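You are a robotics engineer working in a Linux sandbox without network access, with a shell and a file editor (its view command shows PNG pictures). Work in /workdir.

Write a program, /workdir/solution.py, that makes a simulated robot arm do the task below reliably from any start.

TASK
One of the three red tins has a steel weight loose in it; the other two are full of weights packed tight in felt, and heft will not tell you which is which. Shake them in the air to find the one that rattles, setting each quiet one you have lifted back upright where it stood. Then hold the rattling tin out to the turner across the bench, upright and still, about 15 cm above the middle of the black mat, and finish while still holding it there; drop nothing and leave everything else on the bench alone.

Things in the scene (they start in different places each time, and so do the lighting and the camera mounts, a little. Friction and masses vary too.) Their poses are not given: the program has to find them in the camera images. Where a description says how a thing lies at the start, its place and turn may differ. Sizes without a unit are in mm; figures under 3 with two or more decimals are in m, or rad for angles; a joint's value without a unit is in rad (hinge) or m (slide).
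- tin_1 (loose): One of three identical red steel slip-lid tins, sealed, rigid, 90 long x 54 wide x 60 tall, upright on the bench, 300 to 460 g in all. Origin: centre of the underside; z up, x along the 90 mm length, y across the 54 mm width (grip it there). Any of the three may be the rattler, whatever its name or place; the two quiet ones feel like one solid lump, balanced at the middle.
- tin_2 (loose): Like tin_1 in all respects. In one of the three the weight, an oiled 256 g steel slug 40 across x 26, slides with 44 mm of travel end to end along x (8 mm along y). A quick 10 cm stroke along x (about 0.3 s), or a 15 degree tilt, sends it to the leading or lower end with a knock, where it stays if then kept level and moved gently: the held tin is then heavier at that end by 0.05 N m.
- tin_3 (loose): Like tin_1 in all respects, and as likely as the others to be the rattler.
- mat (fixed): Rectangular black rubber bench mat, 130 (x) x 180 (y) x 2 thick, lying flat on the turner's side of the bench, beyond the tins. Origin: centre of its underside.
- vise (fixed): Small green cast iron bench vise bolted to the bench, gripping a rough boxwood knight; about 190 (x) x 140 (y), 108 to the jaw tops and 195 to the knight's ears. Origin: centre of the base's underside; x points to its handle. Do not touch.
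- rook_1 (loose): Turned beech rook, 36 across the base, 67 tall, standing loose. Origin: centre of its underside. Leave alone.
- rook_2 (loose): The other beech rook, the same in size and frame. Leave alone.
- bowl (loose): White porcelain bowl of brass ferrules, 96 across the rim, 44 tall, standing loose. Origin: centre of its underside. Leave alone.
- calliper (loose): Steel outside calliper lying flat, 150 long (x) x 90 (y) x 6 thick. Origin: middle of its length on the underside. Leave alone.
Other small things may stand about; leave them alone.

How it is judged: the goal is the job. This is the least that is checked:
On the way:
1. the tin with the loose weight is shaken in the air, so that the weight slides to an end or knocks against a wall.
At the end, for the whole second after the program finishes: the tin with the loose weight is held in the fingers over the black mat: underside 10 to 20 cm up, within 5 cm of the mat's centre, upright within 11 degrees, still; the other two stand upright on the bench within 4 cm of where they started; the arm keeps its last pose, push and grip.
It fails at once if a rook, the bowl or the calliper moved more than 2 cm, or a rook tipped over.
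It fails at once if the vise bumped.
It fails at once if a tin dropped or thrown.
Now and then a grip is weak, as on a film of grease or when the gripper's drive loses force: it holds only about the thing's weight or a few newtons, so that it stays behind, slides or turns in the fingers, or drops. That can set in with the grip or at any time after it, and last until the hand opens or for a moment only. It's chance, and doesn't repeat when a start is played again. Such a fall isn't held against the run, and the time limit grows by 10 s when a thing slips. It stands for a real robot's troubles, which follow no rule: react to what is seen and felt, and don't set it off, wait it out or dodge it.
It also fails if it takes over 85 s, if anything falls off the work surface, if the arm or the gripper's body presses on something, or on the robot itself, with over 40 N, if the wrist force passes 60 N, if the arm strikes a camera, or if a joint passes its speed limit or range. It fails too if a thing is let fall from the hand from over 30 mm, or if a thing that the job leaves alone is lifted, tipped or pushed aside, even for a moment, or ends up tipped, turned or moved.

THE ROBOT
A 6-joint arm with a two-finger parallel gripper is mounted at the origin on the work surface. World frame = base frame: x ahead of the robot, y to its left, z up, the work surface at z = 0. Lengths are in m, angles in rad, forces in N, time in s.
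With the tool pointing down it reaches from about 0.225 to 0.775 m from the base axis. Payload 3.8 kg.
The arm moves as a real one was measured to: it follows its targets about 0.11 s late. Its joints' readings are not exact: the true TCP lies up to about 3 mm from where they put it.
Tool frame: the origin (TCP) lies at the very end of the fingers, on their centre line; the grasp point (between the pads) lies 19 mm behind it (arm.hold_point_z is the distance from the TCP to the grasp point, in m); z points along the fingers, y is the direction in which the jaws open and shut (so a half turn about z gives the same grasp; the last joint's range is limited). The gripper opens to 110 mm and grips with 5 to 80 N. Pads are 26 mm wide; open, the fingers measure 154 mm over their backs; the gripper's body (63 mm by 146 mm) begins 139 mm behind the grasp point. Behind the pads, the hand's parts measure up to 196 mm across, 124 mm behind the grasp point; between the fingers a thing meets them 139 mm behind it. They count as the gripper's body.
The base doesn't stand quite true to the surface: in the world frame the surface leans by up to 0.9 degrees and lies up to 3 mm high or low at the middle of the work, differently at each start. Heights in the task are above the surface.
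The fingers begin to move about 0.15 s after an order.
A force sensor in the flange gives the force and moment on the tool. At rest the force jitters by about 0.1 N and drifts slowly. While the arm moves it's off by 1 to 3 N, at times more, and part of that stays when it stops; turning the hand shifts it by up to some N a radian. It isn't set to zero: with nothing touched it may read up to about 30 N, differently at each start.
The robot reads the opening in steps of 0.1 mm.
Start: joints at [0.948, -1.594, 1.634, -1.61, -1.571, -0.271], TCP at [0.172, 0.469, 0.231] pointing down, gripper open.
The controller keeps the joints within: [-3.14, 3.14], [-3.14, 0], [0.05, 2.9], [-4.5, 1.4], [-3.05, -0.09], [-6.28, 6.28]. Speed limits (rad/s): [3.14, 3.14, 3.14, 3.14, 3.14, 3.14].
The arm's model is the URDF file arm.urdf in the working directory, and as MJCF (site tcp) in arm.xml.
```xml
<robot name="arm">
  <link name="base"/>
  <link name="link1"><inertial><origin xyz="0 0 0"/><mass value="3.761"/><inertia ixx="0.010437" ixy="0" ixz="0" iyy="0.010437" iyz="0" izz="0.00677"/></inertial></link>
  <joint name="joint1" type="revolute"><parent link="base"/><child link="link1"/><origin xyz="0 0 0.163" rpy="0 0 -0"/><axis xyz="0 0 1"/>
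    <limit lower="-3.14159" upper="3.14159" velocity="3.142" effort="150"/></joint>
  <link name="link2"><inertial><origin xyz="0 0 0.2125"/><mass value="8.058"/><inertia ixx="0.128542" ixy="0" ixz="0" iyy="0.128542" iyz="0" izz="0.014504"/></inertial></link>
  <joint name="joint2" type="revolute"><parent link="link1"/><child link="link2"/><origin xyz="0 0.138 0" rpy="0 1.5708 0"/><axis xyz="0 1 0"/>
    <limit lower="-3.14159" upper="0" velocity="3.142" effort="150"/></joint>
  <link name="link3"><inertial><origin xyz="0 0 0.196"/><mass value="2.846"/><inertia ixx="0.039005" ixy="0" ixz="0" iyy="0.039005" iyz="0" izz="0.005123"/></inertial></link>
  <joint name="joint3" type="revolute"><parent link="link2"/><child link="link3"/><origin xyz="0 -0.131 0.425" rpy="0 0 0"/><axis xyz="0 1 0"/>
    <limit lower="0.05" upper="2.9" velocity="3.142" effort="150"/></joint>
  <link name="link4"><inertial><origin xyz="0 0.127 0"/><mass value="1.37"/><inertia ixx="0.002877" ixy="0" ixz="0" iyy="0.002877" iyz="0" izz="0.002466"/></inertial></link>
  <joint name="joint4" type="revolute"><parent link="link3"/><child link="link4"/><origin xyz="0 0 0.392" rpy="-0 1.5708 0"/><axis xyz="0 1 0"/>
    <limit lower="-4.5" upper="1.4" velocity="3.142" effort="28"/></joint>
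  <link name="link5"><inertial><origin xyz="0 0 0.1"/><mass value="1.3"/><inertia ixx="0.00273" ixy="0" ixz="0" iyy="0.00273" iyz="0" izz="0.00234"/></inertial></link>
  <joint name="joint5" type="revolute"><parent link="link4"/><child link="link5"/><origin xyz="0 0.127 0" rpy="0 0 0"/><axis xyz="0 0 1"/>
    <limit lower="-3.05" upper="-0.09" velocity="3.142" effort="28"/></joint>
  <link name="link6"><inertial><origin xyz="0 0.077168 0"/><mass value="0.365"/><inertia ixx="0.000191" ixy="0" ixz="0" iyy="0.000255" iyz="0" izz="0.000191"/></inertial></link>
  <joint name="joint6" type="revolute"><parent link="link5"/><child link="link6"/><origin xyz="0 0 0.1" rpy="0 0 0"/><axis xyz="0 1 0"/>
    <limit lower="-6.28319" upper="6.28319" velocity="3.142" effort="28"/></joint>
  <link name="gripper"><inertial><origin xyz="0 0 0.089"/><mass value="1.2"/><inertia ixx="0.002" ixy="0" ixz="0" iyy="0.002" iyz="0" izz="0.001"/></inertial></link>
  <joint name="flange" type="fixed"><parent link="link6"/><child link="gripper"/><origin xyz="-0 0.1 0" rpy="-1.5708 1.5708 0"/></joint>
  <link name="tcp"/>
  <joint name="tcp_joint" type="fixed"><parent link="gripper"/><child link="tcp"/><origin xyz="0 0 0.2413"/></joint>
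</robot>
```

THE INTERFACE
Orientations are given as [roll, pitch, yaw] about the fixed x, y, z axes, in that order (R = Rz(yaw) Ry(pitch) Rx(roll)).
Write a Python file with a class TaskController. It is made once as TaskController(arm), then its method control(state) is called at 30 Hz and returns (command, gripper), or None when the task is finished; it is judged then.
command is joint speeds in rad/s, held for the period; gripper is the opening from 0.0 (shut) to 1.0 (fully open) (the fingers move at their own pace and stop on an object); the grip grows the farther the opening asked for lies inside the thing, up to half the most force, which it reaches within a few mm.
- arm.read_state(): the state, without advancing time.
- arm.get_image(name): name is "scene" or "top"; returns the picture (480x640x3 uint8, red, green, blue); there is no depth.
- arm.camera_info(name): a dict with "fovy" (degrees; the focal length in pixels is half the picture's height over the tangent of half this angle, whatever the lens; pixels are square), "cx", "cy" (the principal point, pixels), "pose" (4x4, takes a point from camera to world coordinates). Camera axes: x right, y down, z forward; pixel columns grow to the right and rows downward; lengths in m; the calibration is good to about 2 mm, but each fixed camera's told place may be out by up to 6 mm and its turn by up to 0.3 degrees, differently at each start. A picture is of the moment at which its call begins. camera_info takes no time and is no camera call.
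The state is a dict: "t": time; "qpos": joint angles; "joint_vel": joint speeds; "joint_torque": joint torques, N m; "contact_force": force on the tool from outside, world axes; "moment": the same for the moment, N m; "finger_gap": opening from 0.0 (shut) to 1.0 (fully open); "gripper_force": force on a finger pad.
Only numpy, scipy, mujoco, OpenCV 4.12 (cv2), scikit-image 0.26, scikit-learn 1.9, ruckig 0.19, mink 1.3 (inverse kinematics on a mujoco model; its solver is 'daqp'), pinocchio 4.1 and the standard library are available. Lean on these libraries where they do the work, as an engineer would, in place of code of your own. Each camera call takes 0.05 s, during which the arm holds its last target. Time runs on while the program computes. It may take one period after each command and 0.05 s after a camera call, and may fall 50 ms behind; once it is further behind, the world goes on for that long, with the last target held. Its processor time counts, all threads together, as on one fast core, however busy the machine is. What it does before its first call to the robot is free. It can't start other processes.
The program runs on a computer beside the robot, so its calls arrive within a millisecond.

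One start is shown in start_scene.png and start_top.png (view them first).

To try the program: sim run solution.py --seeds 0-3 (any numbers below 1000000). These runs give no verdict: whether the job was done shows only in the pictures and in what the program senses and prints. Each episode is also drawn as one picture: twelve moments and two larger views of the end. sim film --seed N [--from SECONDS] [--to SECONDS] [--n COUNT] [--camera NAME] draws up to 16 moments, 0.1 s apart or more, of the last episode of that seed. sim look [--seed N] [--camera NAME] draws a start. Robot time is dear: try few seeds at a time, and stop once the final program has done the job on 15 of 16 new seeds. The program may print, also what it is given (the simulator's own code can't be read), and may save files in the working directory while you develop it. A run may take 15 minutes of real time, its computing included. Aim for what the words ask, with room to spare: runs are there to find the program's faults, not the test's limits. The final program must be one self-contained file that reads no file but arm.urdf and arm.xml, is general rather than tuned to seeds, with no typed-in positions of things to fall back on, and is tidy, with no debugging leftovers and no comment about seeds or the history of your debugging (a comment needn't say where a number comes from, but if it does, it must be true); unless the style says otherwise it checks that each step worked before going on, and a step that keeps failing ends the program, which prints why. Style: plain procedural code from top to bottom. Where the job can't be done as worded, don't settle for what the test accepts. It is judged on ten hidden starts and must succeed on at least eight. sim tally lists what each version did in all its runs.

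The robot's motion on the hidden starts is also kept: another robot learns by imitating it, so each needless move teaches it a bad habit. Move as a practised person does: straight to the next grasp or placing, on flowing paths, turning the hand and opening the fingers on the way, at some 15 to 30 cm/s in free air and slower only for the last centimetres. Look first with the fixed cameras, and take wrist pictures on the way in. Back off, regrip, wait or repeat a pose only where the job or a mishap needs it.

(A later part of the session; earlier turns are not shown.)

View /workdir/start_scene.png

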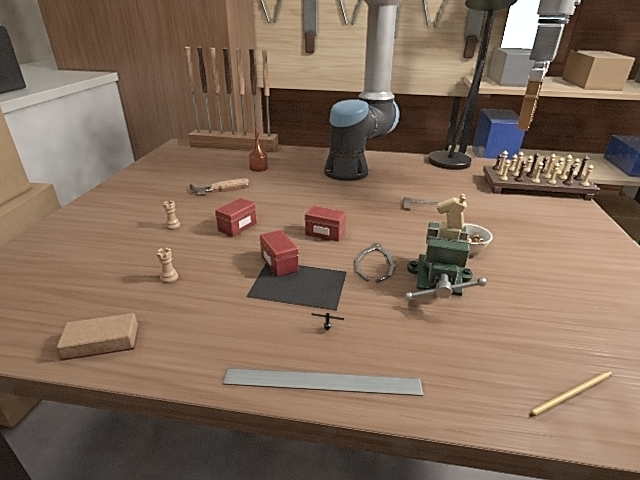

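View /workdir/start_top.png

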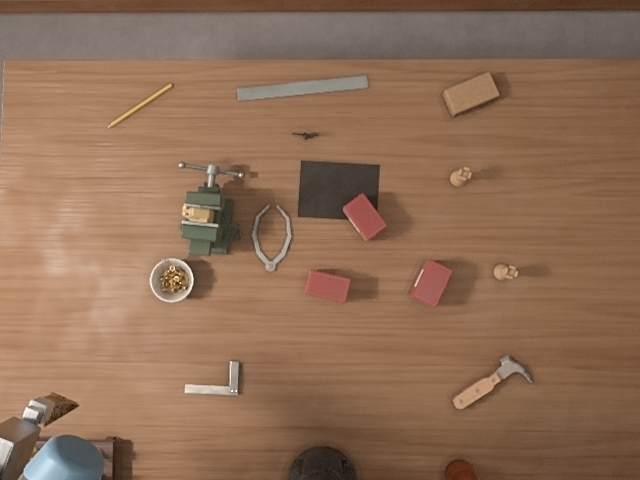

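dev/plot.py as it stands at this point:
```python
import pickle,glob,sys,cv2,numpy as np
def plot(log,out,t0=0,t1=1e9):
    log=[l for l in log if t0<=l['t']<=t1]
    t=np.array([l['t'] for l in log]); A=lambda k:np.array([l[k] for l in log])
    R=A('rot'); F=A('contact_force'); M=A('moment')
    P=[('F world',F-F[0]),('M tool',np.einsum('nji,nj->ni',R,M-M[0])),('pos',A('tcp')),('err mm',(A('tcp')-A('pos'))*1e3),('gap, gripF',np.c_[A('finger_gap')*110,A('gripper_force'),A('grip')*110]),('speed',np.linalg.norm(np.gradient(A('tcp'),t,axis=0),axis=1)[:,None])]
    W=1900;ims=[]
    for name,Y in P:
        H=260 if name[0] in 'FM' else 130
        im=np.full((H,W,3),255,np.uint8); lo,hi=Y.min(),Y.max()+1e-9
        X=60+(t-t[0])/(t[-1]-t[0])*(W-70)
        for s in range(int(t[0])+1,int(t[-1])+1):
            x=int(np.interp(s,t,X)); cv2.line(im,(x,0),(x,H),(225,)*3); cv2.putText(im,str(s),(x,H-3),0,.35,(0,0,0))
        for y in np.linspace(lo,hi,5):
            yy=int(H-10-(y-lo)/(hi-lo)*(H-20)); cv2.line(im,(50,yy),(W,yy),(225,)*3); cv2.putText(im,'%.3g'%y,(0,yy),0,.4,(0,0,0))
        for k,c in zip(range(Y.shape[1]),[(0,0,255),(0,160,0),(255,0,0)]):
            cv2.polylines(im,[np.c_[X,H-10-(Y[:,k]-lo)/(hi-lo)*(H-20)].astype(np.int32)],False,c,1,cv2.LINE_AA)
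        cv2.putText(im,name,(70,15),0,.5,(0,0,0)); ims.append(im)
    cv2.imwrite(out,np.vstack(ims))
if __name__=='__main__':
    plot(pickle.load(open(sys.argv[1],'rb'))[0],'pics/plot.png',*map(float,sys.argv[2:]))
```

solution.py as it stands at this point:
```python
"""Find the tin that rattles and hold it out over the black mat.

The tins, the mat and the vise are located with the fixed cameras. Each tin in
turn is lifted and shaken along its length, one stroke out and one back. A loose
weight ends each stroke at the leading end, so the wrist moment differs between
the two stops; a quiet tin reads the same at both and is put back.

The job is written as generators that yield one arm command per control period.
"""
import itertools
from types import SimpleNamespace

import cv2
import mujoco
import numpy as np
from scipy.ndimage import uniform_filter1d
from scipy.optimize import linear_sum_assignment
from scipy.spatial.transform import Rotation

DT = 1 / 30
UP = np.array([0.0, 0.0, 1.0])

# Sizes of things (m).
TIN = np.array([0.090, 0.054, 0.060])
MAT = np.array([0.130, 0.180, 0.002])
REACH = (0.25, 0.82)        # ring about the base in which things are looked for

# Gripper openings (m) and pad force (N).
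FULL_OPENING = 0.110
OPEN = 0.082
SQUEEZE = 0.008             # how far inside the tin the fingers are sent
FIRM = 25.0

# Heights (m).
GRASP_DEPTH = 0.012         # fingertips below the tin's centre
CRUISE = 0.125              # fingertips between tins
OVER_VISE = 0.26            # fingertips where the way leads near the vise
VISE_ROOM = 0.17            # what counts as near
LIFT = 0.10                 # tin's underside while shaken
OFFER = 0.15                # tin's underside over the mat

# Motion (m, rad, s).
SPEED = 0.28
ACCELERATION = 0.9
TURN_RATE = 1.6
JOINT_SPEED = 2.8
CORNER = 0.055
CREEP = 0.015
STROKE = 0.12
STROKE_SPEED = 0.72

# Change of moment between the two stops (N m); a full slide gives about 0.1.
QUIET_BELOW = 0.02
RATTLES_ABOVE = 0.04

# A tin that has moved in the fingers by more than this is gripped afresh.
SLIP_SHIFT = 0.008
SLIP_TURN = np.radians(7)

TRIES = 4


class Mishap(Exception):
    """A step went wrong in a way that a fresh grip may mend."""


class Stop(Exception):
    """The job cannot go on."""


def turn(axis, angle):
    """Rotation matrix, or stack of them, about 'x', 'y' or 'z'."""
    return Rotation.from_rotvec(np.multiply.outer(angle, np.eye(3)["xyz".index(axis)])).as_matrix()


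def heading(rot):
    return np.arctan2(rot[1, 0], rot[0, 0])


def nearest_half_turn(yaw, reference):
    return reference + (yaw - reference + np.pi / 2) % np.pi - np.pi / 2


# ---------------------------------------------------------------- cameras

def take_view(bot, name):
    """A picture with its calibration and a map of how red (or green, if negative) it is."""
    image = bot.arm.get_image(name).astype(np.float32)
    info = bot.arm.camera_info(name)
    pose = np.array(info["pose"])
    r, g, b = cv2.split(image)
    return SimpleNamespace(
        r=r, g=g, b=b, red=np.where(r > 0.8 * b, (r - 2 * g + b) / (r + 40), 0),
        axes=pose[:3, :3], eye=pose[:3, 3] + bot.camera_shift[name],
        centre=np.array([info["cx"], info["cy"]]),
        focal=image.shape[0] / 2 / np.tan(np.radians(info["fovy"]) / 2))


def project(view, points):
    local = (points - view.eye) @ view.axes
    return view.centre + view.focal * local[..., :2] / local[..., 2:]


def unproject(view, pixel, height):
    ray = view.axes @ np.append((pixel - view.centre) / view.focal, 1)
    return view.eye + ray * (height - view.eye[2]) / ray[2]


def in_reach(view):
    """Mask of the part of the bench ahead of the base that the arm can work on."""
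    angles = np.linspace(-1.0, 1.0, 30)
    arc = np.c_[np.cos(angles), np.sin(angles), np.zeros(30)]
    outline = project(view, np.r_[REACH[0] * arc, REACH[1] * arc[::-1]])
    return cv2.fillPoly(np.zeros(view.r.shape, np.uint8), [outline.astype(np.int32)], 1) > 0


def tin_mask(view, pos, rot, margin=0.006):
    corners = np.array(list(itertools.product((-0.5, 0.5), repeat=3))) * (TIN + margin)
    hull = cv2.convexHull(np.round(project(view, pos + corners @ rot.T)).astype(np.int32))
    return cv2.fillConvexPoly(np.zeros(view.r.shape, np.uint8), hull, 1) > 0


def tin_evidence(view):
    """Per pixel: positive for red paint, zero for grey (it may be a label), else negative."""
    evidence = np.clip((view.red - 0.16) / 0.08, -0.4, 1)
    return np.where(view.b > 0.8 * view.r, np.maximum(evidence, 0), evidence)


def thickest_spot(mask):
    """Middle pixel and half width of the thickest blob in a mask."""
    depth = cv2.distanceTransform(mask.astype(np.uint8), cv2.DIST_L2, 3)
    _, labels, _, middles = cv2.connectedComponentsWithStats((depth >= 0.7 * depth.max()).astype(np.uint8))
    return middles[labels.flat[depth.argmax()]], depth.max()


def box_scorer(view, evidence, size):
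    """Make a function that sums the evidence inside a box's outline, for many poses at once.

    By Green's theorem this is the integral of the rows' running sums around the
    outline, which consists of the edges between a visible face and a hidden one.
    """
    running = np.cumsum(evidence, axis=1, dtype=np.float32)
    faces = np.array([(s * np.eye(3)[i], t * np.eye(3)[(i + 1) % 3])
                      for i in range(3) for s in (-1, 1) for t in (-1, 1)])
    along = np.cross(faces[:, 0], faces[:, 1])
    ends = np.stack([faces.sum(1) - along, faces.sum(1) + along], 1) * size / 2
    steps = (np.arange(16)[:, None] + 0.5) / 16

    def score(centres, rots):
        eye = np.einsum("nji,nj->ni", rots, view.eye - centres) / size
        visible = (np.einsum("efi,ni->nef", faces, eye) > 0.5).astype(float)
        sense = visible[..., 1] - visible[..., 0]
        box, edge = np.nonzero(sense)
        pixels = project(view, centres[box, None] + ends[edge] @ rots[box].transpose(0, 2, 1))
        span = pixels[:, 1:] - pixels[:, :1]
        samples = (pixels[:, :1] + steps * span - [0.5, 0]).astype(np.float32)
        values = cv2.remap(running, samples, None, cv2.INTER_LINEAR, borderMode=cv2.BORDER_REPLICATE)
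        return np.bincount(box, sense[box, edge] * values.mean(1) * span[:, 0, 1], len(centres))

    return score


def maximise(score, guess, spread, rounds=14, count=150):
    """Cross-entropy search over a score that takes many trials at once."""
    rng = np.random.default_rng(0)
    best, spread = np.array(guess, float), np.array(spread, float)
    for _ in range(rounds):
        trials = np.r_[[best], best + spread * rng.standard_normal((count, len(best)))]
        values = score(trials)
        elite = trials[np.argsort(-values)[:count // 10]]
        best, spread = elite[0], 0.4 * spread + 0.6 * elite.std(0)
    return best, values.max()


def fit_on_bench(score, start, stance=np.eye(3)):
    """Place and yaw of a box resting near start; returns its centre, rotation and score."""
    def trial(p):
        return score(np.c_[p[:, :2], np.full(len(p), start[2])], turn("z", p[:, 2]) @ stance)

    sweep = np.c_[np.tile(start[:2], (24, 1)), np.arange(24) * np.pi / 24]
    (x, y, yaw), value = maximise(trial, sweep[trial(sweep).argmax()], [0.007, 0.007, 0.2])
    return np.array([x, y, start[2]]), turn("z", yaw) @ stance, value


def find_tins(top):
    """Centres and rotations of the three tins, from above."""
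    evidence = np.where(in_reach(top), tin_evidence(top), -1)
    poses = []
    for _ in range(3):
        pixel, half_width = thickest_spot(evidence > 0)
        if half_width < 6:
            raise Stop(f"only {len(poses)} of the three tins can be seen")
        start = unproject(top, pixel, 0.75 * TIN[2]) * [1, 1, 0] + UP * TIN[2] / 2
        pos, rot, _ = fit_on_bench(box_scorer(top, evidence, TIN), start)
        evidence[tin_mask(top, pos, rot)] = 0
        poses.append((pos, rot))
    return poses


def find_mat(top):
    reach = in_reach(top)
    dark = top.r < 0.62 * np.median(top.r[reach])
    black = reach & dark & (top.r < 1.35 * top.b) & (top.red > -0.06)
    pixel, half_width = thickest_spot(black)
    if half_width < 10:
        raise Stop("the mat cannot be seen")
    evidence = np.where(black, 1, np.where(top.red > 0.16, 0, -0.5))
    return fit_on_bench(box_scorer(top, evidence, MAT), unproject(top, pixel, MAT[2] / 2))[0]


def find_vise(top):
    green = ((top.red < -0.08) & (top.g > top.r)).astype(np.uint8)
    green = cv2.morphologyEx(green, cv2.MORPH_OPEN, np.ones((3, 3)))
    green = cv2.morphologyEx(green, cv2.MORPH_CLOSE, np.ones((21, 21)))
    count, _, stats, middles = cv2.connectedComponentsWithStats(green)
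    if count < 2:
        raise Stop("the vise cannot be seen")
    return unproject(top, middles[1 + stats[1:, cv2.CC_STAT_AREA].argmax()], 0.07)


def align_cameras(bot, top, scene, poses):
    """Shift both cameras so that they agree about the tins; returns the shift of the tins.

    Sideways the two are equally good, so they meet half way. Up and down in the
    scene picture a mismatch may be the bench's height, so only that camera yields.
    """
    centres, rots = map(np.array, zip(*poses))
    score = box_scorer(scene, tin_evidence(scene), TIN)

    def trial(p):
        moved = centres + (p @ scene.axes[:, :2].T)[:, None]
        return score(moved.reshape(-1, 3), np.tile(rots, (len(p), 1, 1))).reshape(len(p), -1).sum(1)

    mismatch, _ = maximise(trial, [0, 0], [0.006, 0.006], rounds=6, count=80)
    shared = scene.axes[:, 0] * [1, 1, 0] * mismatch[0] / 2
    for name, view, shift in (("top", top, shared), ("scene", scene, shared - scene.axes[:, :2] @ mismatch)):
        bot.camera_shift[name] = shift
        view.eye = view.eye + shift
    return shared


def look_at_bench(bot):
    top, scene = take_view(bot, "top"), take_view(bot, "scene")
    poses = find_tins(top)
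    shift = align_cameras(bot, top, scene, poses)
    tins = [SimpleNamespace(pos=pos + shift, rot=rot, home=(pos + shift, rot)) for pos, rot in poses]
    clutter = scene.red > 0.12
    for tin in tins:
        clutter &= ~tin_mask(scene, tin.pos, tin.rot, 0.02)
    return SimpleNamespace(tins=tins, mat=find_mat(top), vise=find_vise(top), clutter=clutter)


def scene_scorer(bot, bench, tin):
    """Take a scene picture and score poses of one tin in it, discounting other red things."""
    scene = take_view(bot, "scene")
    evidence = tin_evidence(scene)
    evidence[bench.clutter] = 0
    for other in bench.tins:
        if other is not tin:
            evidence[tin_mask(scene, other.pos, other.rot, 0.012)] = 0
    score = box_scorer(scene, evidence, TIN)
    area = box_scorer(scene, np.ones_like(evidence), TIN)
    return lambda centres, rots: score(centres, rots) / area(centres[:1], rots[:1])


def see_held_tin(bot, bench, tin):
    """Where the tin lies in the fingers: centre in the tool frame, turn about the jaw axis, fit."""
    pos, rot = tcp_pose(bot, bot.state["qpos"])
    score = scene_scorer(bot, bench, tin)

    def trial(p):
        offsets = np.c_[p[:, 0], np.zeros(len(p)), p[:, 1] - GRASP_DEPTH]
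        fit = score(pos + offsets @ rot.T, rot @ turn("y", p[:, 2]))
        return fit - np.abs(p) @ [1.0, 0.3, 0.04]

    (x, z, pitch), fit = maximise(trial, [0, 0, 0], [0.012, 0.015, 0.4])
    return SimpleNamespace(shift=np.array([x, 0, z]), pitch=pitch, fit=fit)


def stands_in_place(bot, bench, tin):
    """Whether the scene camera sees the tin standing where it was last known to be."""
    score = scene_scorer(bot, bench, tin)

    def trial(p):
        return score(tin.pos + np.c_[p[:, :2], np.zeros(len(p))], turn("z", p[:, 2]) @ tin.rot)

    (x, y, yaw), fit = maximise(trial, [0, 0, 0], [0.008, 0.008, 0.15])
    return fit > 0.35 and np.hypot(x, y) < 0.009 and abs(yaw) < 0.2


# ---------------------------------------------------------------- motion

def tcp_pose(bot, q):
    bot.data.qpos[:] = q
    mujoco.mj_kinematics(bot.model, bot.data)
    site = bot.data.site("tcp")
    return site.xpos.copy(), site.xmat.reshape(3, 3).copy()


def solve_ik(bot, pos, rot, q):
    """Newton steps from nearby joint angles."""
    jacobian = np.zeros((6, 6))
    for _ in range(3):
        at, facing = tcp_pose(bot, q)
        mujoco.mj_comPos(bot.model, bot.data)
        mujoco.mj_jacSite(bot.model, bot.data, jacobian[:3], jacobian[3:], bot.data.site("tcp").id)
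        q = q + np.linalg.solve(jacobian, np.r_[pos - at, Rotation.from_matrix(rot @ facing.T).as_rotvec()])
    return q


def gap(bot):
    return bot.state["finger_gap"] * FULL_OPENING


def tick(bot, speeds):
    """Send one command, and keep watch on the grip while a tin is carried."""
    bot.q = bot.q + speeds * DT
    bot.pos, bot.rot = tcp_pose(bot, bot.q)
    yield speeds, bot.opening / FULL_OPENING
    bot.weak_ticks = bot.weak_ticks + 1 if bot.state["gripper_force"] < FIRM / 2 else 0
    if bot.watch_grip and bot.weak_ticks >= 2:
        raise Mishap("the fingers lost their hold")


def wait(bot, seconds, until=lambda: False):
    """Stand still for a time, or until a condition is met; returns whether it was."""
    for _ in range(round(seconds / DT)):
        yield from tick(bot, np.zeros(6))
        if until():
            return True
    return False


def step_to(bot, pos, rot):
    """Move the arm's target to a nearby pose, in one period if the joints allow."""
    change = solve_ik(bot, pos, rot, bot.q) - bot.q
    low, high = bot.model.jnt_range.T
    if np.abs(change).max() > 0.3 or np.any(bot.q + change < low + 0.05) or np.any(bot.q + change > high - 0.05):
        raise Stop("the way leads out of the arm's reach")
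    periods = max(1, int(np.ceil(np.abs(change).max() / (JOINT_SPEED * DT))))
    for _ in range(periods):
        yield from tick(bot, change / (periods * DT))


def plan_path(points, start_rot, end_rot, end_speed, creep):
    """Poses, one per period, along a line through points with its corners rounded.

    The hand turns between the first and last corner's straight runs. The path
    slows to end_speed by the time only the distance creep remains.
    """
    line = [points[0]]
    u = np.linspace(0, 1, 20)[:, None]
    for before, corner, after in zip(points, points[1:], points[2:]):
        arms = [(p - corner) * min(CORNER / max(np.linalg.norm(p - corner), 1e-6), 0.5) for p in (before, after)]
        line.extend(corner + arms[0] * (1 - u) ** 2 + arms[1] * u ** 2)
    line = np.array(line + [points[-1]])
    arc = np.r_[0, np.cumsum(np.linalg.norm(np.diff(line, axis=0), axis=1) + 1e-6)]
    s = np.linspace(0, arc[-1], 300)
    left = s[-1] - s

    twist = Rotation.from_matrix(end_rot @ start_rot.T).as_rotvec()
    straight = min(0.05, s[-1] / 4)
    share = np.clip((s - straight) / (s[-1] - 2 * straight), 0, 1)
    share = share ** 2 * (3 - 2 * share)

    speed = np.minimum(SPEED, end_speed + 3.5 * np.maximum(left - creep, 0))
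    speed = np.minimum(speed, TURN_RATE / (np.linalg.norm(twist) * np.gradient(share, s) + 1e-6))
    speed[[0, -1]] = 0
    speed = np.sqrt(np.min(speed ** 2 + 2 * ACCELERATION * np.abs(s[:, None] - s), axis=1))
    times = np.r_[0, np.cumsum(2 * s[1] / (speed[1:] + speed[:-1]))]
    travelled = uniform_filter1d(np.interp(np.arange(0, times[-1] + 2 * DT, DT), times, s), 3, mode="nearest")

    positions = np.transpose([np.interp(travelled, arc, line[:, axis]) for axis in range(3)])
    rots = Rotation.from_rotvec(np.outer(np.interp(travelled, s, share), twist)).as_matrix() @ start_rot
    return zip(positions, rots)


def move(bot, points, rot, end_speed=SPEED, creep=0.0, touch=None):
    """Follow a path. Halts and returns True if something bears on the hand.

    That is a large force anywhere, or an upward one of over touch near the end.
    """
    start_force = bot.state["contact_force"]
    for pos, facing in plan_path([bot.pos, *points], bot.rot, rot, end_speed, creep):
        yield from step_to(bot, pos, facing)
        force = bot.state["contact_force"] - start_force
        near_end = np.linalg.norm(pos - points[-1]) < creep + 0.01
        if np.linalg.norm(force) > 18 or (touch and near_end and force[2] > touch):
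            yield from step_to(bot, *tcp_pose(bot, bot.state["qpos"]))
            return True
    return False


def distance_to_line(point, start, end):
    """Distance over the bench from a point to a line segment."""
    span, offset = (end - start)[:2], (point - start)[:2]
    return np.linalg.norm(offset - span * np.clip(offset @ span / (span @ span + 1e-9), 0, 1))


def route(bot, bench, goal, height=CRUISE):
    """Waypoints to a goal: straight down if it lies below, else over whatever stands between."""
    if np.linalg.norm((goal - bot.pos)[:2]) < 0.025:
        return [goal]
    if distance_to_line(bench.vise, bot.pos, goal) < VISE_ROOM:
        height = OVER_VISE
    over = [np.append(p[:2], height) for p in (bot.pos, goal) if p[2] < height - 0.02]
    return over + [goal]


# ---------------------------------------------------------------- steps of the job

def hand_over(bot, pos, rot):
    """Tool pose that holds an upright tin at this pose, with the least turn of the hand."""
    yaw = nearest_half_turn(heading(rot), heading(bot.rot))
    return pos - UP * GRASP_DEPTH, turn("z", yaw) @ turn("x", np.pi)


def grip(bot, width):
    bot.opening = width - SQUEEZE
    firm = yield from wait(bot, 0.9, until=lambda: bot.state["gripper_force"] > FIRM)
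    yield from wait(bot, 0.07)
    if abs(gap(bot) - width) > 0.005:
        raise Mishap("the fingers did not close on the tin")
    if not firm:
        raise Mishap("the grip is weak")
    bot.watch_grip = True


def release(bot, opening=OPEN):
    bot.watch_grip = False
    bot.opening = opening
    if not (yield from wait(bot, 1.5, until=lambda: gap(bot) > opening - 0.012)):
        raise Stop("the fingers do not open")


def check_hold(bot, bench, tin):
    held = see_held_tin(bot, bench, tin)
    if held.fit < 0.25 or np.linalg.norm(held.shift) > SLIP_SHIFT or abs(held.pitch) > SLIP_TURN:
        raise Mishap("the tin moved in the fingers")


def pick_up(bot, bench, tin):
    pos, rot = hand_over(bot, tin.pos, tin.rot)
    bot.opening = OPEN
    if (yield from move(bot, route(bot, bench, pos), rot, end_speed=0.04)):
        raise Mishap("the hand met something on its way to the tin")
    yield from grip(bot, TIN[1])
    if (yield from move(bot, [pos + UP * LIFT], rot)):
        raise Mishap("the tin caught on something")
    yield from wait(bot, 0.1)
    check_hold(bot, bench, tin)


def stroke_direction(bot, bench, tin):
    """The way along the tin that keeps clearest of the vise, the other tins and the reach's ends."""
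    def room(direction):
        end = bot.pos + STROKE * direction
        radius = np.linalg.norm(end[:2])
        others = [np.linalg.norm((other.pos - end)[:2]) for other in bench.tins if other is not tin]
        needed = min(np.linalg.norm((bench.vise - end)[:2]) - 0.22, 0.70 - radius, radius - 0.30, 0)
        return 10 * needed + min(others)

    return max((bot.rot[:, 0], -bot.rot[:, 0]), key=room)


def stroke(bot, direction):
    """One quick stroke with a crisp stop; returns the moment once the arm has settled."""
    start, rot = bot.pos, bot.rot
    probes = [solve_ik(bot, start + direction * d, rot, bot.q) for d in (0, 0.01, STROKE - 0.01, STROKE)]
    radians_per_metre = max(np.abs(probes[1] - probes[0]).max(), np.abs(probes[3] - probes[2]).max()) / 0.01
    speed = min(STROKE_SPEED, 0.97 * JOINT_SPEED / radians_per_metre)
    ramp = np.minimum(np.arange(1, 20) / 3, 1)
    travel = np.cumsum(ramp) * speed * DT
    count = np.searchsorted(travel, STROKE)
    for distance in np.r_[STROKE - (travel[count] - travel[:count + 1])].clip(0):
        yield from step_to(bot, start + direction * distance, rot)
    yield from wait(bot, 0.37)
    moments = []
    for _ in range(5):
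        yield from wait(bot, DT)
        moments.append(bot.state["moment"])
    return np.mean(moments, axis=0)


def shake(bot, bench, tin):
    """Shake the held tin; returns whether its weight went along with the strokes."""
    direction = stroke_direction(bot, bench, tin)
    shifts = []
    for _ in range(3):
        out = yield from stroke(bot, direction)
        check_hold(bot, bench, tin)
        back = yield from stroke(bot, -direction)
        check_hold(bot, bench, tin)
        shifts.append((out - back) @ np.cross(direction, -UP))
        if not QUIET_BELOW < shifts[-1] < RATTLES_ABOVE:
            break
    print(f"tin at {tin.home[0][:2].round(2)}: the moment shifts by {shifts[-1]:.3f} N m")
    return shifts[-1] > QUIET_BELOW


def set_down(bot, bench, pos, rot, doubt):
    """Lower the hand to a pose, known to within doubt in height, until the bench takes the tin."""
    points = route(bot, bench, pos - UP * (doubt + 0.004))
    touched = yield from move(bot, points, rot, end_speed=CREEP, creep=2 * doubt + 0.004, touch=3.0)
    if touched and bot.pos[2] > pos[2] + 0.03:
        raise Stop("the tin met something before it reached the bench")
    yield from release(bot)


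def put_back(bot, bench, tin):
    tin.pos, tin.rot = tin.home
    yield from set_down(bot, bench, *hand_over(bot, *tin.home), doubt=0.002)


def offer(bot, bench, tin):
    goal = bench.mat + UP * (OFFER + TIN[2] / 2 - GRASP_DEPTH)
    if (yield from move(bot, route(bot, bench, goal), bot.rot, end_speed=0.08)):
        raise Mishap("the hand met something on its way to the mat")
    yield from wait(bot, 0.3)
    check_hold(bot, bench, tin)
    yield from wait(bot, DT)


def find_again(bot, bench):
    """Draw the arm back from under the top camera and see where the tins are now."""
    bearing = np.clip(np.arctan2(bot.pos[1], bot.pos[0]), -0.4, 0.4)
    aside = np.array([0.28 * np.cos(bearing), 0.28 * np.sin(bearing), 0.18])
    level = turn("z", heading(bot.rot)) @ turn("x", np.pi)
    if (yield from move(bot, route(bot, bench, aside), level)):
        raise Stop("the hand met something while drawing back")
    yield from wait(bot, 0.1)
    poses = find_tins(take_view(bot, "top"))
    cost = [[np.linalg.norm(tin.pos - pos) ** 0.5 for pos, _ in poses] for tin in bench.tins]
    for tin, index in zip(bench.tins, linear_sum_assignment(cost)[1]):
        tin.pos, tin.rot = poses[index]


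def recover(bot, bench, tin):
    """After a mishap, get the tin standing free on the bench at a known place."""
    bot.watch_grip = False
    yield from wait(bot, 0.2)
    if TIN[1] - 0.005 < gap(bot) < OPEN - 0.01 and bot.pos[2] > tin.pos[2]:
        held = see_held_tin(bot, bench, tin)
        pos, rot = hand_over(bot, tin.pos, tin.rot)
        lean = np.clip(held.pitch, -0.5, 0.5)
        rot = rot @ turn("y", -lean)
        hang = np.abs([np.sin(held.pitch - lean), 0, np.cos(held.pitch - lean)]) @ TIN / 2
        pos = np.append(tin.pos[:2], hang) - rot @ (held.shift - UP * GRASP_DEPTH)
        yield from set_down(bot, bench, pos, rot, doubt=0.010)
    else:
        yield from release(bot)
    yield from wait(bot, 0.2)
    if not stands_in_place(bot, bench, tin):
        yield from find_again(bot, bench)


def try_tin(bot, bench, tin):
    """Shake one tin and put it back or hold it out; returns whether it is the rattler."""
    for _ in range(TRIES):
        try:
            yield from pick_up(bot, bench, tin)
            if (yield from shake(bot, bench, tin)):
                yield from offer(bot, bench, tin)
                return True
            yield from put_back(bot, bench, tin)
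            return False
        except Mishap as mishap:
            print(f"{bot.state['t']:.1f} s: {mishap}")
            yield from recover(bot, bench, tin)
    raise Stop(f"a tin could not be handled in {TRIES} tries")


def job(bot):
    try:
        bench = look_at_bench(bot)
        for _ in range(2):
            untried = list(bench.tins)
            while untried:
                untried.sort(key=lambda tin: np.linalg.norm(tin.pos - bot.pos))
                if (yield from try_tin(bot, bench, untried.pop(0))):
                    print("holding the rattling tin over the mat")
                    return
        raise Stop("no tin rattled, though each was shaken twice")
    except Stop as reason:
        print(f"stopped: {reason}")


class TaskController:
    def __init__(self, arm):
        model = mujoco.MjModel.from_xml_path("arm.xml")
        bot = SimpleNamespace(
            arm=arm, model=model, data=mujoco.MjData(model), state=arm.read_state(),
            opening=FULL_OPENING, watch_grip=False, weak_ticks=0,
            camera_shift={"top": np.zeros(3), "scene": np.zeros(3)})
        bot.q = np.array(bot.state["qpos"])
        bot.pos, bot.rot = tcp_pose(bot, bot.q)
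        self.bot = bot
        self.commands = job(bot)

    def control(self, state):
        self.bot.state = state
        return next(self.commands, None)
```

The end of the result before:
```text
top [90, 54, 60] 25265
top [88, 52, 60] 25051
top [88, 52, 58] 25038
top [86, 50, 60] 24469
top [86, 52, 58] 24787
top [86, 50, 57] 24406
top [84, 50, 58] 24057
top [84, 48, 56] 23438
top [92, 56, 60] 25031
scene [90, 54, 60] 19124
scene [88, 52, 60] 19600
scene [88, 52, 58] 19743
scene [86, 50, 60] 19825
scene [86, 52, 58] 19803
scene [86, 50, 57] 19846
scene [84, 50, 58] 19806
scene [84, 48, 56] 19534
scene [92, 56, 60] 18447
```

```bash
cd /workdir; python - <<'E'
s=open('solution.py').read()
s=s.replace('''MAT = np.array([0.130''','''TIN_IN_SCENE = TIN - [0.004, 0.004, 0.002]    # the scene camera's outline runs a little inside
MAT = np.array([0.130''')
s=s.replace('''def tin_mask(view, pos, rot, margin=0.006):
    corners = np.array(list(itertools.product((-0.5, 0.5), repeat=3))) * (TIN + margin)
    hull = cv2.convexHull(np.round(project(view, pos + corners @ rot.T)).astype(np.int32))
    return cv2.fillConvexPoly(np.zeros(view.r.shape, np.uint8), hull, 1) > 0
''','''def hull_mask(view, points):
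    hull = cv2.convexHull(np.round(project(view, points)).astype(np.int32))
    return cv2.fillConvexPoly(np.zeros(view.r.shape, np.uint8), hull, 1) > 0


def tin_mask(view, pos, rot, margin=0.006):
    corners = np.array(list(itertools.product((-0.5, 0.5), repeat=3))) * (TIN + margin)
    return hull_mask(view, pos + corners @ rot.T)


def finger_mask(bot, view):
    """Mask of the two wedge-shaped fingers, with a margin."""
    pos, rot = tcp_pose(bot, bot.state["qpos"])
    wedge = np.array([(x, gap(bot) / 2 + y, z) for x in (-0.017, 0.017)
                      for y, z in ((-0.002, 0.005), (0.008, 0.005), (-0.002, -0.11), (0.045, -0.11))])
    return hull_mask(view, pos + wedge @ rot.T) | hull_mask(view, pos + wedge * [1, -1, 1] @ rot.T)
''')
s=s.replace('''    evidence = np.clip((view.red - 0.16) / 0.08, -0.4, 1)''','''    evidence = np.clip((view.red - 0.16) / 0.08, -0.6, 1)''')
s=s.replace("red=np.where(r > 0.8 * b, (r - 2 * g + b) / (r + 40), 0),","red=cv2.medianBlur(red, 3),")
s=s.replace('''    r, g, b = cv2.split(image)
''','''    r, g, b = cv2.split(image)
    red = (r - 2 * g + b) / (r + 40) * (r > 0.8 * b)
''')
s=s.replace("box_scorer(scene, tin_evidence(scene), TIN)","box_scorer(scene, tin_evidence(scene), TIN_IN_SCENE)")
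s=s.replace("evidence[bench.clutter] = 0","evidence[bench.clutter | (finger_mask(bot, scene) & (evidence < 0))] = 0")
s=s.replace("box_scorer(scene, evidence, TIN)","box_scorer(scene, evidence, TIN_IN_SCENE)").replace("np.ones_like(evidence), TIN)","np.ones_like(evidence), TIN_IN_SCENE)")
s=s.replace('''# A tin that has moved in the fingers by more than this is gripped afresh.
SLIP_SHIFT = 0.008
SLIP_TURN = np.radians(7)
''','''# A tin seen to have moved in the fingers by more than this (m, rad) is gripped afresh.
SLIP_FROM_NEW_PLACE = (0.012, np.radians(8))
SLIP_IN_SHAKE = (0.007, np.radians(6))
''')
s=s.replace('''def check_hold(bot, bench, tin):
    held = see_held_tin(bot, bench, tin)
    if held.fit < 0.25 or np.linalg.norm(held.shift) > SLIP_SHIFT or abs(held.pitch) > SLIP_TURN:
        raise Mishap("the tin moved in the fingers")
''','''def check_hold(bot, bench, tin, before=None):
    """Look at the held tin: it must lie as it did before, or else square in the fingers."""
    held = see_held_tin(bot, bench, tin)
    shift, pitch = (before.shift, before.pitch) if before else (0, 0)
    most_shift, most_turn = SLIP_IN_SHAKE if before else SLIP_FROM_NEW_PLACE
    if held.fit < 0.25 or np.linalg.norm(held.shift - shift) > most_shift or abs(held.pitch - pitch) > most_turn:
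        raise Mishap("the tin moved in the fingers")
    return held
''')
s=s.replace('''    yield from wait(bot, 0.1)
    check_hold(bot, bench, tin)
''','''    yield from wait(bot, 0.1)
''')
s=s.replace('''    direction = stroke_direction(bot, bench, tin)
''','''    before = check_hold(bot, bench, tin)
    direction = stroke_direction(bot, bench, tin)
''')
s=s.replace('''direction)
        check_hold(bot, bench, tin)''','''direction)
        check_hold(bot, bench, tin, before)''')
open('solution.py','w').write(s)
E
python dev/t2.py | tail -8
cat > dev/wrap_tail.py <<'E'

# ---- dev logging
import pickle, time
_TC=TaskController; _see=see_held_tin; _stands=stands_in_place
def see_held_tin(bot,bench,tin):
    h=_see(bot,bench,tin); print('   held %.1f'%bot.state['t'],(h.shift[[0,2]]*1e3).round(1),round(np.degrees(h.pitch),1),round(h.fit,2)); return h
def stands_in_place(bot,bench,tin):
    h=_stands(bot,bench,tin); print('   stands',h); return h
class _Arm:
    def __init__(s,a): s.a=a; s.pics=[]
    def read_state(s): return s.a.read_state()
    def camera_info(s,n): return s.a.camera_info(n)
    def get_image(s,n):
        st=s.a.read_state(); im=s.a.get_image(n); s.pics.append((n,st,im)); return im
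class TaskController(_TC):
    def __init__(s,arm): s.a=_Arm(arm); _TC.__init__(s,s.a); s.log=[]
    def control(s,st):
        c=_TC.control(s,st); b=s.bot
        s.log.append(dict(st,pos=b.pos,rot=b.rot,tcp=tcp_pose(b,st['qpos'])[0],grip=b.opening/.11))
        if c is None:
            f='data/r_%d.pkl'%time.time(); print(f); s.a.get_image('top'); s.a.get_image('scene')
            pickle.dump((s.log,s.a.pics,{n:s.a.camera_info(n) for n in ('top','scene')}),open(f,'wb'))
        return c
E
cat > dev/run.sh <<'E'
cd /workdir; cat solution.py dev/wrap_tail.py $2 > dev/wrapped.py; sim run dev/wrapped.py --seeds $1
E
sh dev/run.sh 1-2
```

```text
14 0.1 [-0.     0.004  0.   ] [-2.947 -0.501  4.449] [0.652 0.001 0.001] [0.671 0.292 0.07 ] vise dist 0.281 [np.True_, np.True_, np.True_]
15 0.1 [ 0.079 -0.564 -0.   ] [-0.276  0.532  0.31 ] [ 0.637 -0.121  0.001] [0.582 0.301 0.07 ] vise dist 0.248 [np.True_, np.True_, np.True_]
namespace(shift=array([-0.007,  0.   ,  0.004]), pitch=np.float64(-0.0066389606611397), fit=np.float64(0.6443530070671449)) 0.0237360329999996
namespace(shift=array([-0.007,  0.   ,  0.004]), pitch=np.float64(-0.006685692678694901), fit=np.float64(0.6449942723258206)) 0.0217372969999996
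namespace(shift=array([-0.006,  0.   ,  0.007]), pitch=np.float64(-0.02382108978840723), fit=np.float64(0.6109933778917509)) 0.02236100200000024
namespace(shift=array([-0.006,  0.   ,  0.007]), pitch=np.float64(-0.028695944632012887), fit=np.float64(0.6076263391542136)) 0.021933678999999984
namespace(shift=array([-0.003,  0.   ,  0.006]), pitch=np.float64(-0.041685290267256966), fit=np.float64(0.7181523420144916)) 0.021770916000000362
namespace(shift=array([-0.003,  0.   ,  0.006]), pitch=np.float64(-0.041593885066971106), fit=np.float64(0.7150676344139721)) 0.02248167300000059
seed 1: ran (32.77 s, 0.12 s of it while the program computed)
  peaks (forces smoothed over 0.04 s; joint_speed as a share of its limit): {'wrist_N': 19.8, 'joint_speed': 0.54}
  printed:
       held 3.7 [ 2. -2.] -1.5 0.63
       held 4.5 [ 3.8 -1.2] -1.4 0.62
       held 5.4 [ 2.2 -1.7] -1.8 0.63
    tin at [0.41 0.17]: the moment shifts by 0.010 N m
       held 10.1 [-16.2  -8.5] 0.0 0.7
    10.1 s: the tin moved in the fingers
       held 10.3 [-16.9  -9.1] -0.5 0.7
       stands False
       held 17.0 [-17.3  -9.6] 0.1 0.72
    17.0 s: the tin moved in the fingers
       held 17.3 [-17.4  -9.3] -0.1 0.72
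       stands False
    23.1 s: the fingers lost their hold
       held 23.4 [-17.2   0.2] 0.4 0.73
       stands True
       held 27.6 [-17.   -9.9] -0.1 0.71
    27.6 s: the tin moved in the fingers
       held 27.8 [-17.1 -10. ] -0.6 0.72
       stands False
    stopped: a tin could not be handled in 4 tries
    data/r_1799226308.pkl
seed 2: ran (50.15 s, 0.07 s of it while the program computed)
  peaks (forces smoothed over 0.04 s; joint_speed as a share of its limit): {'wrist_N': 18.46, 'joint_speed': 0.49}
  printed:
       held 4.1 [-5.1  3.7] -0.7 0.65
       held 4.9 [-4.   3.2] 0.8 0.68
       held 5.7 [-4.9  4. ] -0.9 0.65
    tin at [0.52 0.13]: the moment shifts by -0.015 N m
       held 10.3 [-3.9  6.8] -1.4 0.61
       held 11.2 [-3.5  6.3] -1.5 0.6
       held 12.0 [-4.   6.8] -1.9 0.61
    tin at [ 0.48 -0.02]: the moment shifts by -0.010 N m
       held 16.9 [-0.3  6.2] -1.5 0.7
       held 17.7 [-0.6  6.6] 1.3 0.7
       held 18.5 [-0.3  6.4] -1.4 0.69
    tin at [ 0.52 -0.23]: the moment shifts by 0.001 N m
    20.9 s: the fingers lost their hold
       stands False
    25.9 s: the fingers lost their hold
       held 26.1 [-2.1 17.4] -0.5 0.7
       stands False
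       held 32.6 [-1.5  6.6] -0.7 0.7
       held 33.4 [-2.7  6.1] 1.5 0.69
       held 34.2 [-0.9  6.8] -0.4 0.69
    tin at [ 0.52 -0.23]: the moment shifts by 0.001 N m
       held 39.1 [-5.8  7.3] -1.5 0.61
       held 40.0 [-5.1  6.4] 0.8 0.6
       held 40.8 [-5.6  7.5] -1.5 0.61
    tin at [ 0.48 -0.02]: the moment shifts by -0.013 N m
       held 45.5 [-5.3  3.7] -0.9 0.65
       held 46.3 [-4.8  3.2] 0.5 0.67
       held 47.1 [-5.5  4. ] -0.4 0.65
    tin at [0.52 0.13]: the moment shifts by -0.009 N m
    stopped: no tin rattled, though each was shaken twice
    data/r_1799226348.pkl
seed 1 drawn, picture: /workdir/pics/film_21_1.png
seed 2 drawn, picture: /workdir/pics/film_21_2.png
2 run
```

```bash
cd /workdir; python dev/plot.py data/r_1799226348.pkl 15 27; python - <<'E'
import pickle,numpy as np
np.set_printoptions(precision=3,suppress=True,linewidth=200)
log,pics,info=pickle.load(open('data/r_1799226348.pkl','rb'))
for t0 in (10.3,16.9):
  g=[l for l in log if t0-.1<l['t']<t0+1.7]; ax=g[0]['rot'][:,0]
  print('t',np.array([l['t'] for l in g]));print('vc',np.diff([l['pos']@ax for l in g])*30);print('v',np.diff([l['tcp']@ax for l in g])*30); print('My',np.array([l['moment']@l['rot'][:,1] for l in g]))
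E
```

View /workdir/pics/plot.png

View /workdir/pics/film_21_1.png

```text
t [10.217 10.25  10.283 10.317 10.35  10.433 10.467 10.5   10.533 10.567 10.6   10.633 10.667 10.7   10.733 10.767 10.8   10.833 10.867 10.9   10.933 10.967 11.    11.033 11.067 11.1   11.133 11.167
 11.25  11.283 11.317 11.35  11.383 11.417 11.45  11.483 11.517 11.55  11.583 11.617 11.65  11.683 11.717 11.75  11.783 11.817 11.85  11.883 11.917 11.95  11.983]
vc [ 0.    0.    0.    0.    0.   -0.72 -0.72 -0.72 -0.72 -0.72  0.    0.    0.    0.    0.    0.    0.    0.    0.    0.    0.    0.    0.    0.    0.    0.    0.    0.    0.72  0.72  0.72  0.72  0.72
  0.    0.    0.    0.    0.    0.    0.    0.    0.    0.    0.    0.    0.    0.    0.    0.   -0.  ]
v [-0.001 -0.002 -0.002 -0.002 -0.003  0.    -0.006 -0.097 -0.305 -0.488 -0.599 -0.655 -0.589 -0.393 -0.222 -0.118 -0.062 -0.031 -0.017 -0.009 -0.005 -0.002 -0.001 -0.001 -0.    -0.     0.    -0.
 -0.     0.005  0.095  0.302  0.48   0.591  0.649  0.593  0.402  0.228  0.121  0.063  0.033  0.018  0.009  0.004  0.002  0.001  0.001  0.     0.    -0.   ]
My [ 0.003  0.009  0.002  0.003  0.001  0.004  0.008  0.601  2.665  2.164  1.283  0.687 -0.322 -2.492 -2.007 -1.212 -0.658 -0.35  -0.153 -0.093 -0.055 -0.032 -0.012 -0.004 -0.003 -0.002 -0.005 -0.007
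 -0.004 -0.    -0.626 -2.576 -2.083 -1.279 -0.711  0.203  2.436  2.065  1.248  0.686  0.364  0.185  0.107  0.049  0.027  0.013  0.008  0.004  0.01   0.009  0.   ]
t [16.8   16.833 16.867 16.9   16.983 17.017 17.05  17.083 17.117 17.15  17.183 17.217 17.25  17.283 17.317 17.35  17.383 17.417 17.45  17.483 17.517 17.55  17.583 17.617 17.65  17.683 17.717 17.8
 17.833 17.867 17.9   17.933 17.967 18.    18.033 18.067 18.1   18.133 18.167 18.2   18.233 18.267 18.3   18.333 18.367 18.4   18.433 18.467 18.5   18.533]
vc [ 0.    0.    0.    0.    0.72  0.72  0.72  0.72  0.72  0.    0.    0.    0.    0.    0.    0.    0.    0.    0.    0.    0.    0.    0.    0.    0.    0.    0.   -0.72 -0.72 -0.72 -0.72 -0.72  0.
  0.    0.    0.    0.    0.    0.    0.    0.    0.    0.    0.    0.    0.    0.    0.    0.  ]
v [ 0.    -0.     0.     0.     0.     0.004  0.095  0.303  0.482  0.593  0.647  0.596  0.403  0.232  0.125  0.064  0.032  0.014  0.006  0.002  0.001  0.    -0.    -0.    -0.    -0.    -0.    -0.
 -0.007 -0.093 -0.3   -0.477 -0.589 -0.644 -0.597 -0.406 -0.236 -0.127 -0.066 -0.033 -0.014 -0.006 -0.003 -0.001 -0.     0.     0.     0.    -0.   ]
My [-0.053 -0.062 -0.053 -0.052 -0.054 -0.057 -0.605 -2.432 -1.96  -1.318 -0.851  0.114  2.228  1.855  1.237  0.795  0.53   0.385  0.023 -0.022 -0.04  -0.052 -0.058 -0.051 -0.058 -0.067 -0.062 -0.058
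 -0.053  0.45   2.301  1.842  1.214  0.754 -0.375 -2.296 -1.963 -1.364 -0.924 -0.656 -0.489 -0.138 -0.1   -0.077 -0.064 -0.067 -0.063 -0.054 -0.052 -0.056]
```

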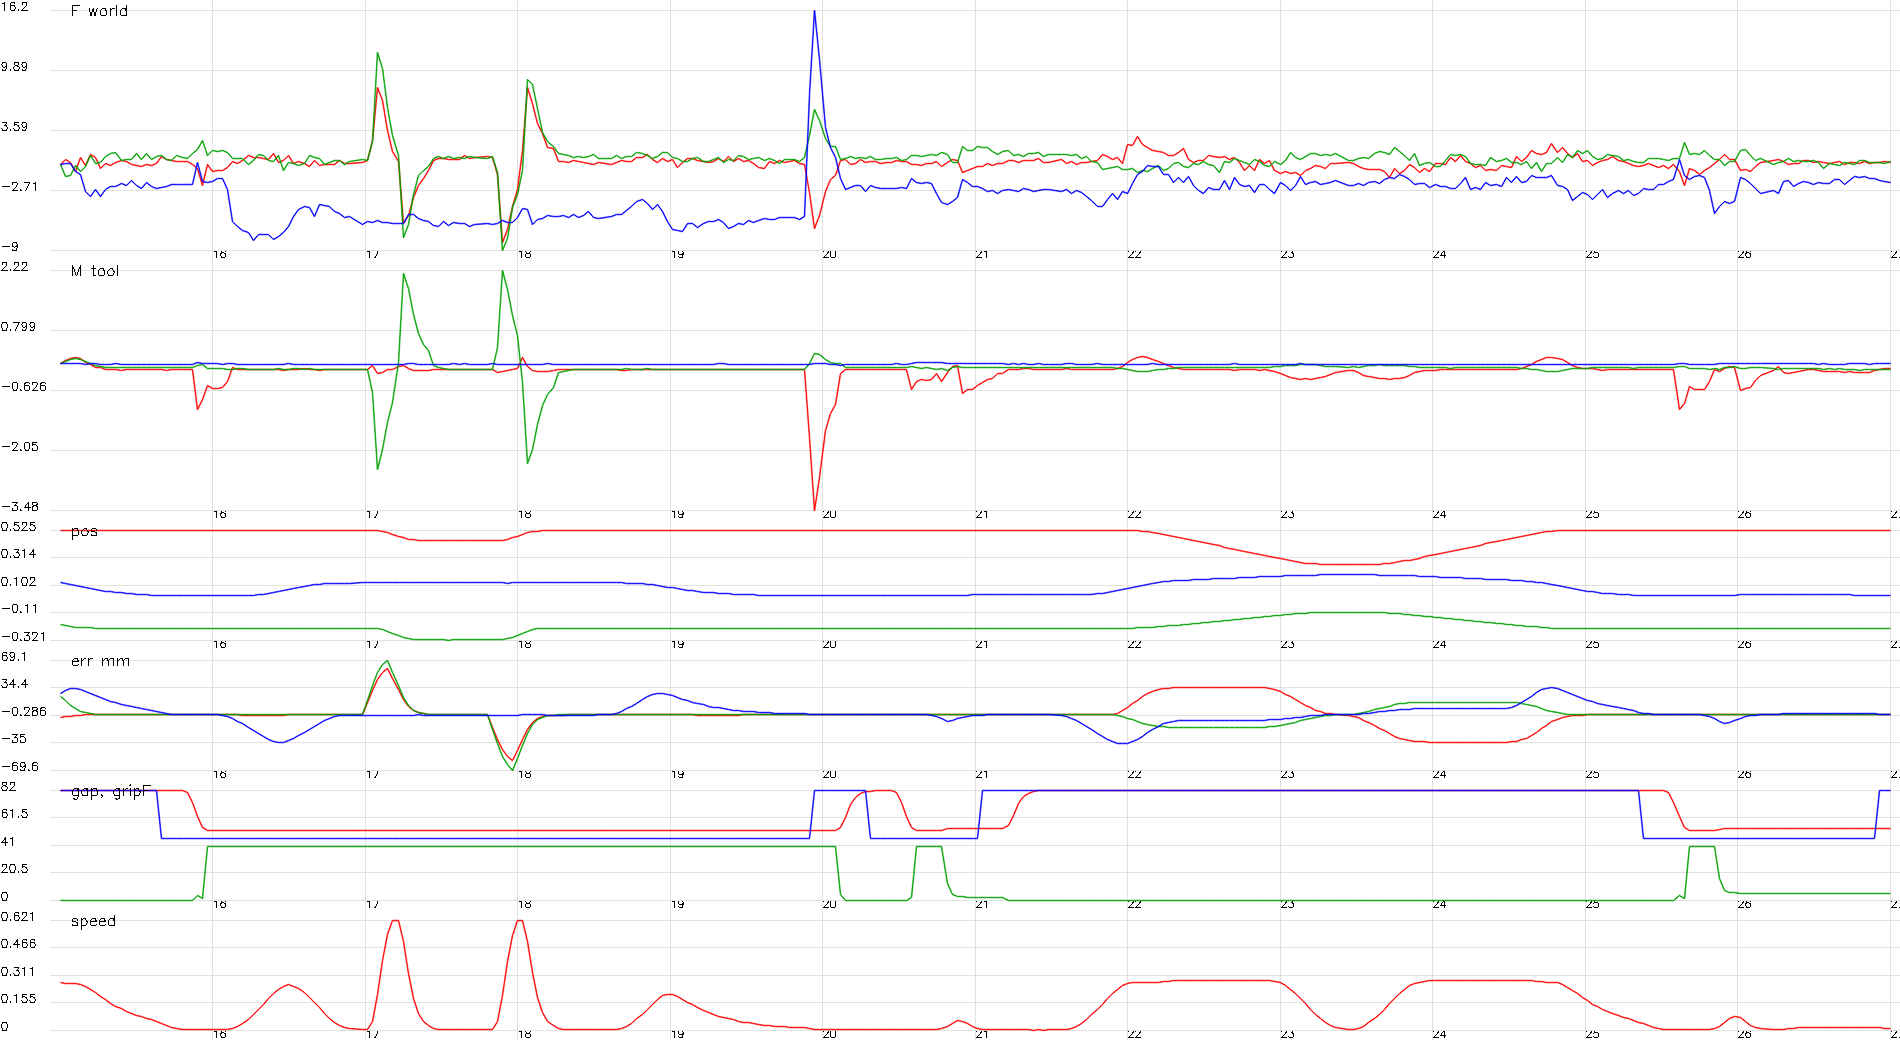

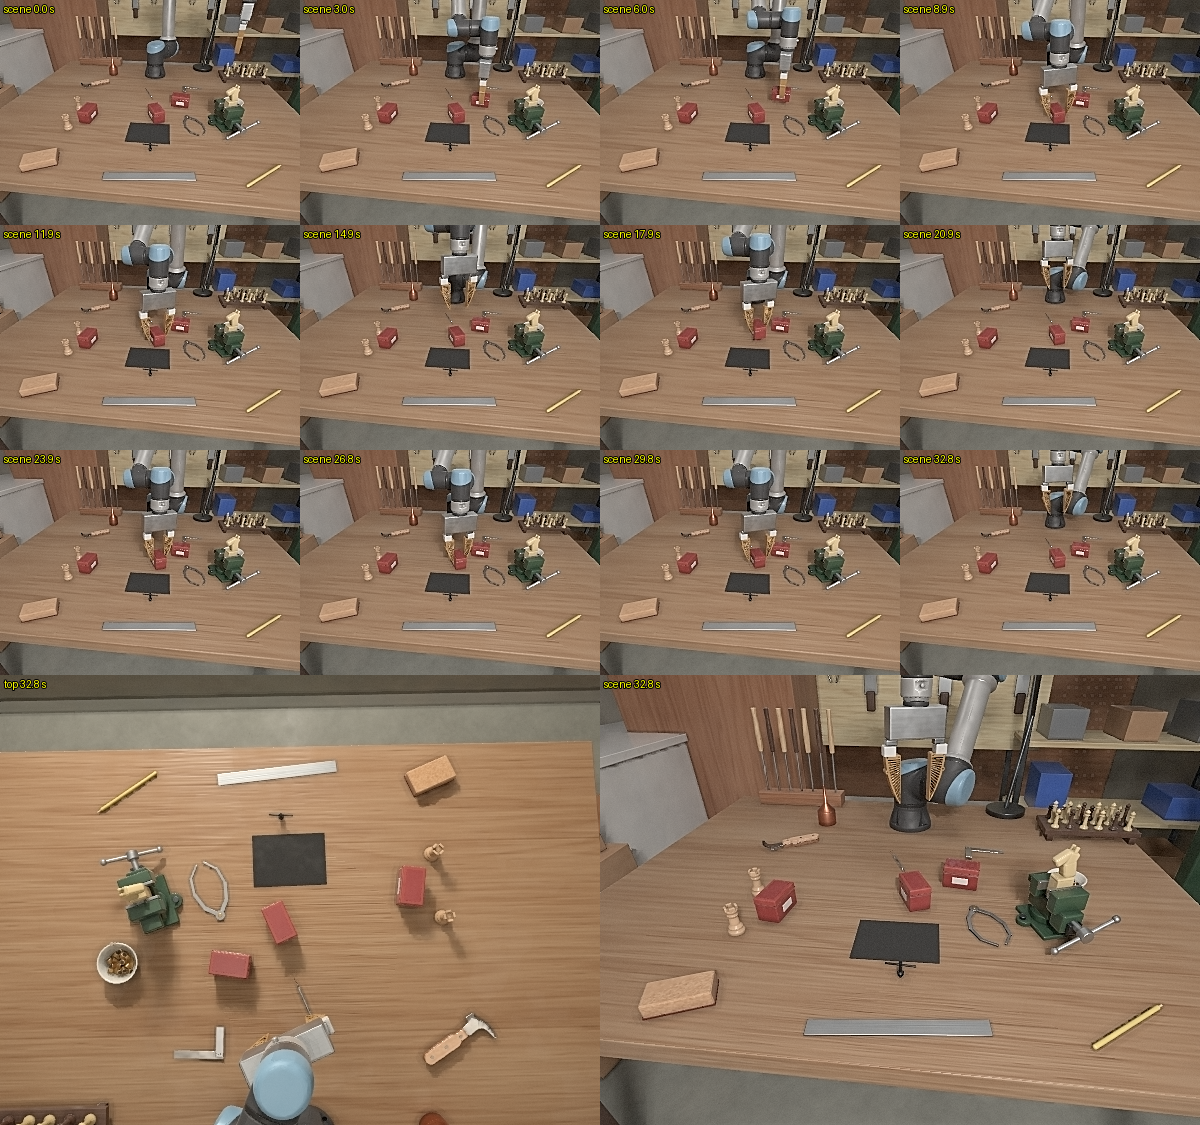

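```bash
cd /workdir; cat > dev/x_stroke.py <<'E'

def _m(bot):
    yield from wait(bot,.5); M=[]
    for _ in range(6):
        yield from wait(bot,DT); M.append(bot.state['moment']@bot.rot[:,1])
    return round(np.mean(M),3)
def job(bot):
    bench=look_at_bench(bot); tin=min(bench.tins,key=lambda t:t.pos[1])
    for _ in range(4):
      try:
        yield from pick_up(bot,bench,tin)
        d=-stroke_direction(bot,bench,tin); print('rest',(yield from _m(bot)),d@bot.rot[:,0]); p0,r0=bot.pos,bot.rot
        for v in ([.18,.36,.54,.72,.72,.72,.72],[.1,.2,.3,.4,.5,.6,.7,.8,.8],[.2,.4,.6,.7,.7,.7,.7,-.3,-.2],[.3,.6,.9,.9,.9]):
            o=[]
            for sg in (-1,1):
                for vi in v: yield from step_to(bot,bot.pos+sg*d*vi*DT,r0)
                o.append((yield from _m(bot)))
            print(v,o)
        for a in (10,15,20):
            o=[]
            for sg in (1,-1):
                for u in np.r_[np.linspace(0,1,14),[1]*14,np.linspace(1,0,14)]:
                    yield from step_to(bot,p0,r0@turn('y',sg*np.radians(a)*u*u*(3-2*u)))
                o.append((yield from _m(bot)))
            print('tilt',a,o)
        return
      except Mishap as m:
        print(m); yield from recover(bot,bench,tin)
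E
sh dev/run.sh 2-2 dev/x_stroke.py
```

```text
seed 2: ran (27.37 s)
  peaks (forces smoothed over 0.04 s; joint_speed as a share of its limit): {'wrist_N': 12.36, 'joint_speed': 0.44}
  printed:
    rest -0.054 -0.9999999999999994
    [0.18, 0.36, 0.54, 0.72, 0.72, 0.72, 0.72] [np.float64(-0.089), np.float64(-0.059)]
    [0.1, 0.2, 0.3, 0.4, 0.5, 0.6, 0.7, 0.8, 0.8] [np.float64(-0.112), np.float64(-0.055)]
    [0.2, 0.4, 0.6, 0.7, 0.7, 0.7, 0.7, -0.3, -0.2] [np.float64(-0.108), np.float64(-0.03)]
    [0.3, 0.6, 0.9, 0.9, 0.9] [np.float64(-0.09), np.float64(-0.025)]
    tilt 10 [np.float64(-0.026), np.float64(-0.028)]
    tilt 15 [np.float64(-0.023), np.float64(-0.028)]
    tilt 20 [np.float64(-0.026), np.float64(-0.029)]
    data/r_1799226468.pkl
seed 2 drawn, picture: /workdir/pics/film_22_2.png
1 run
```

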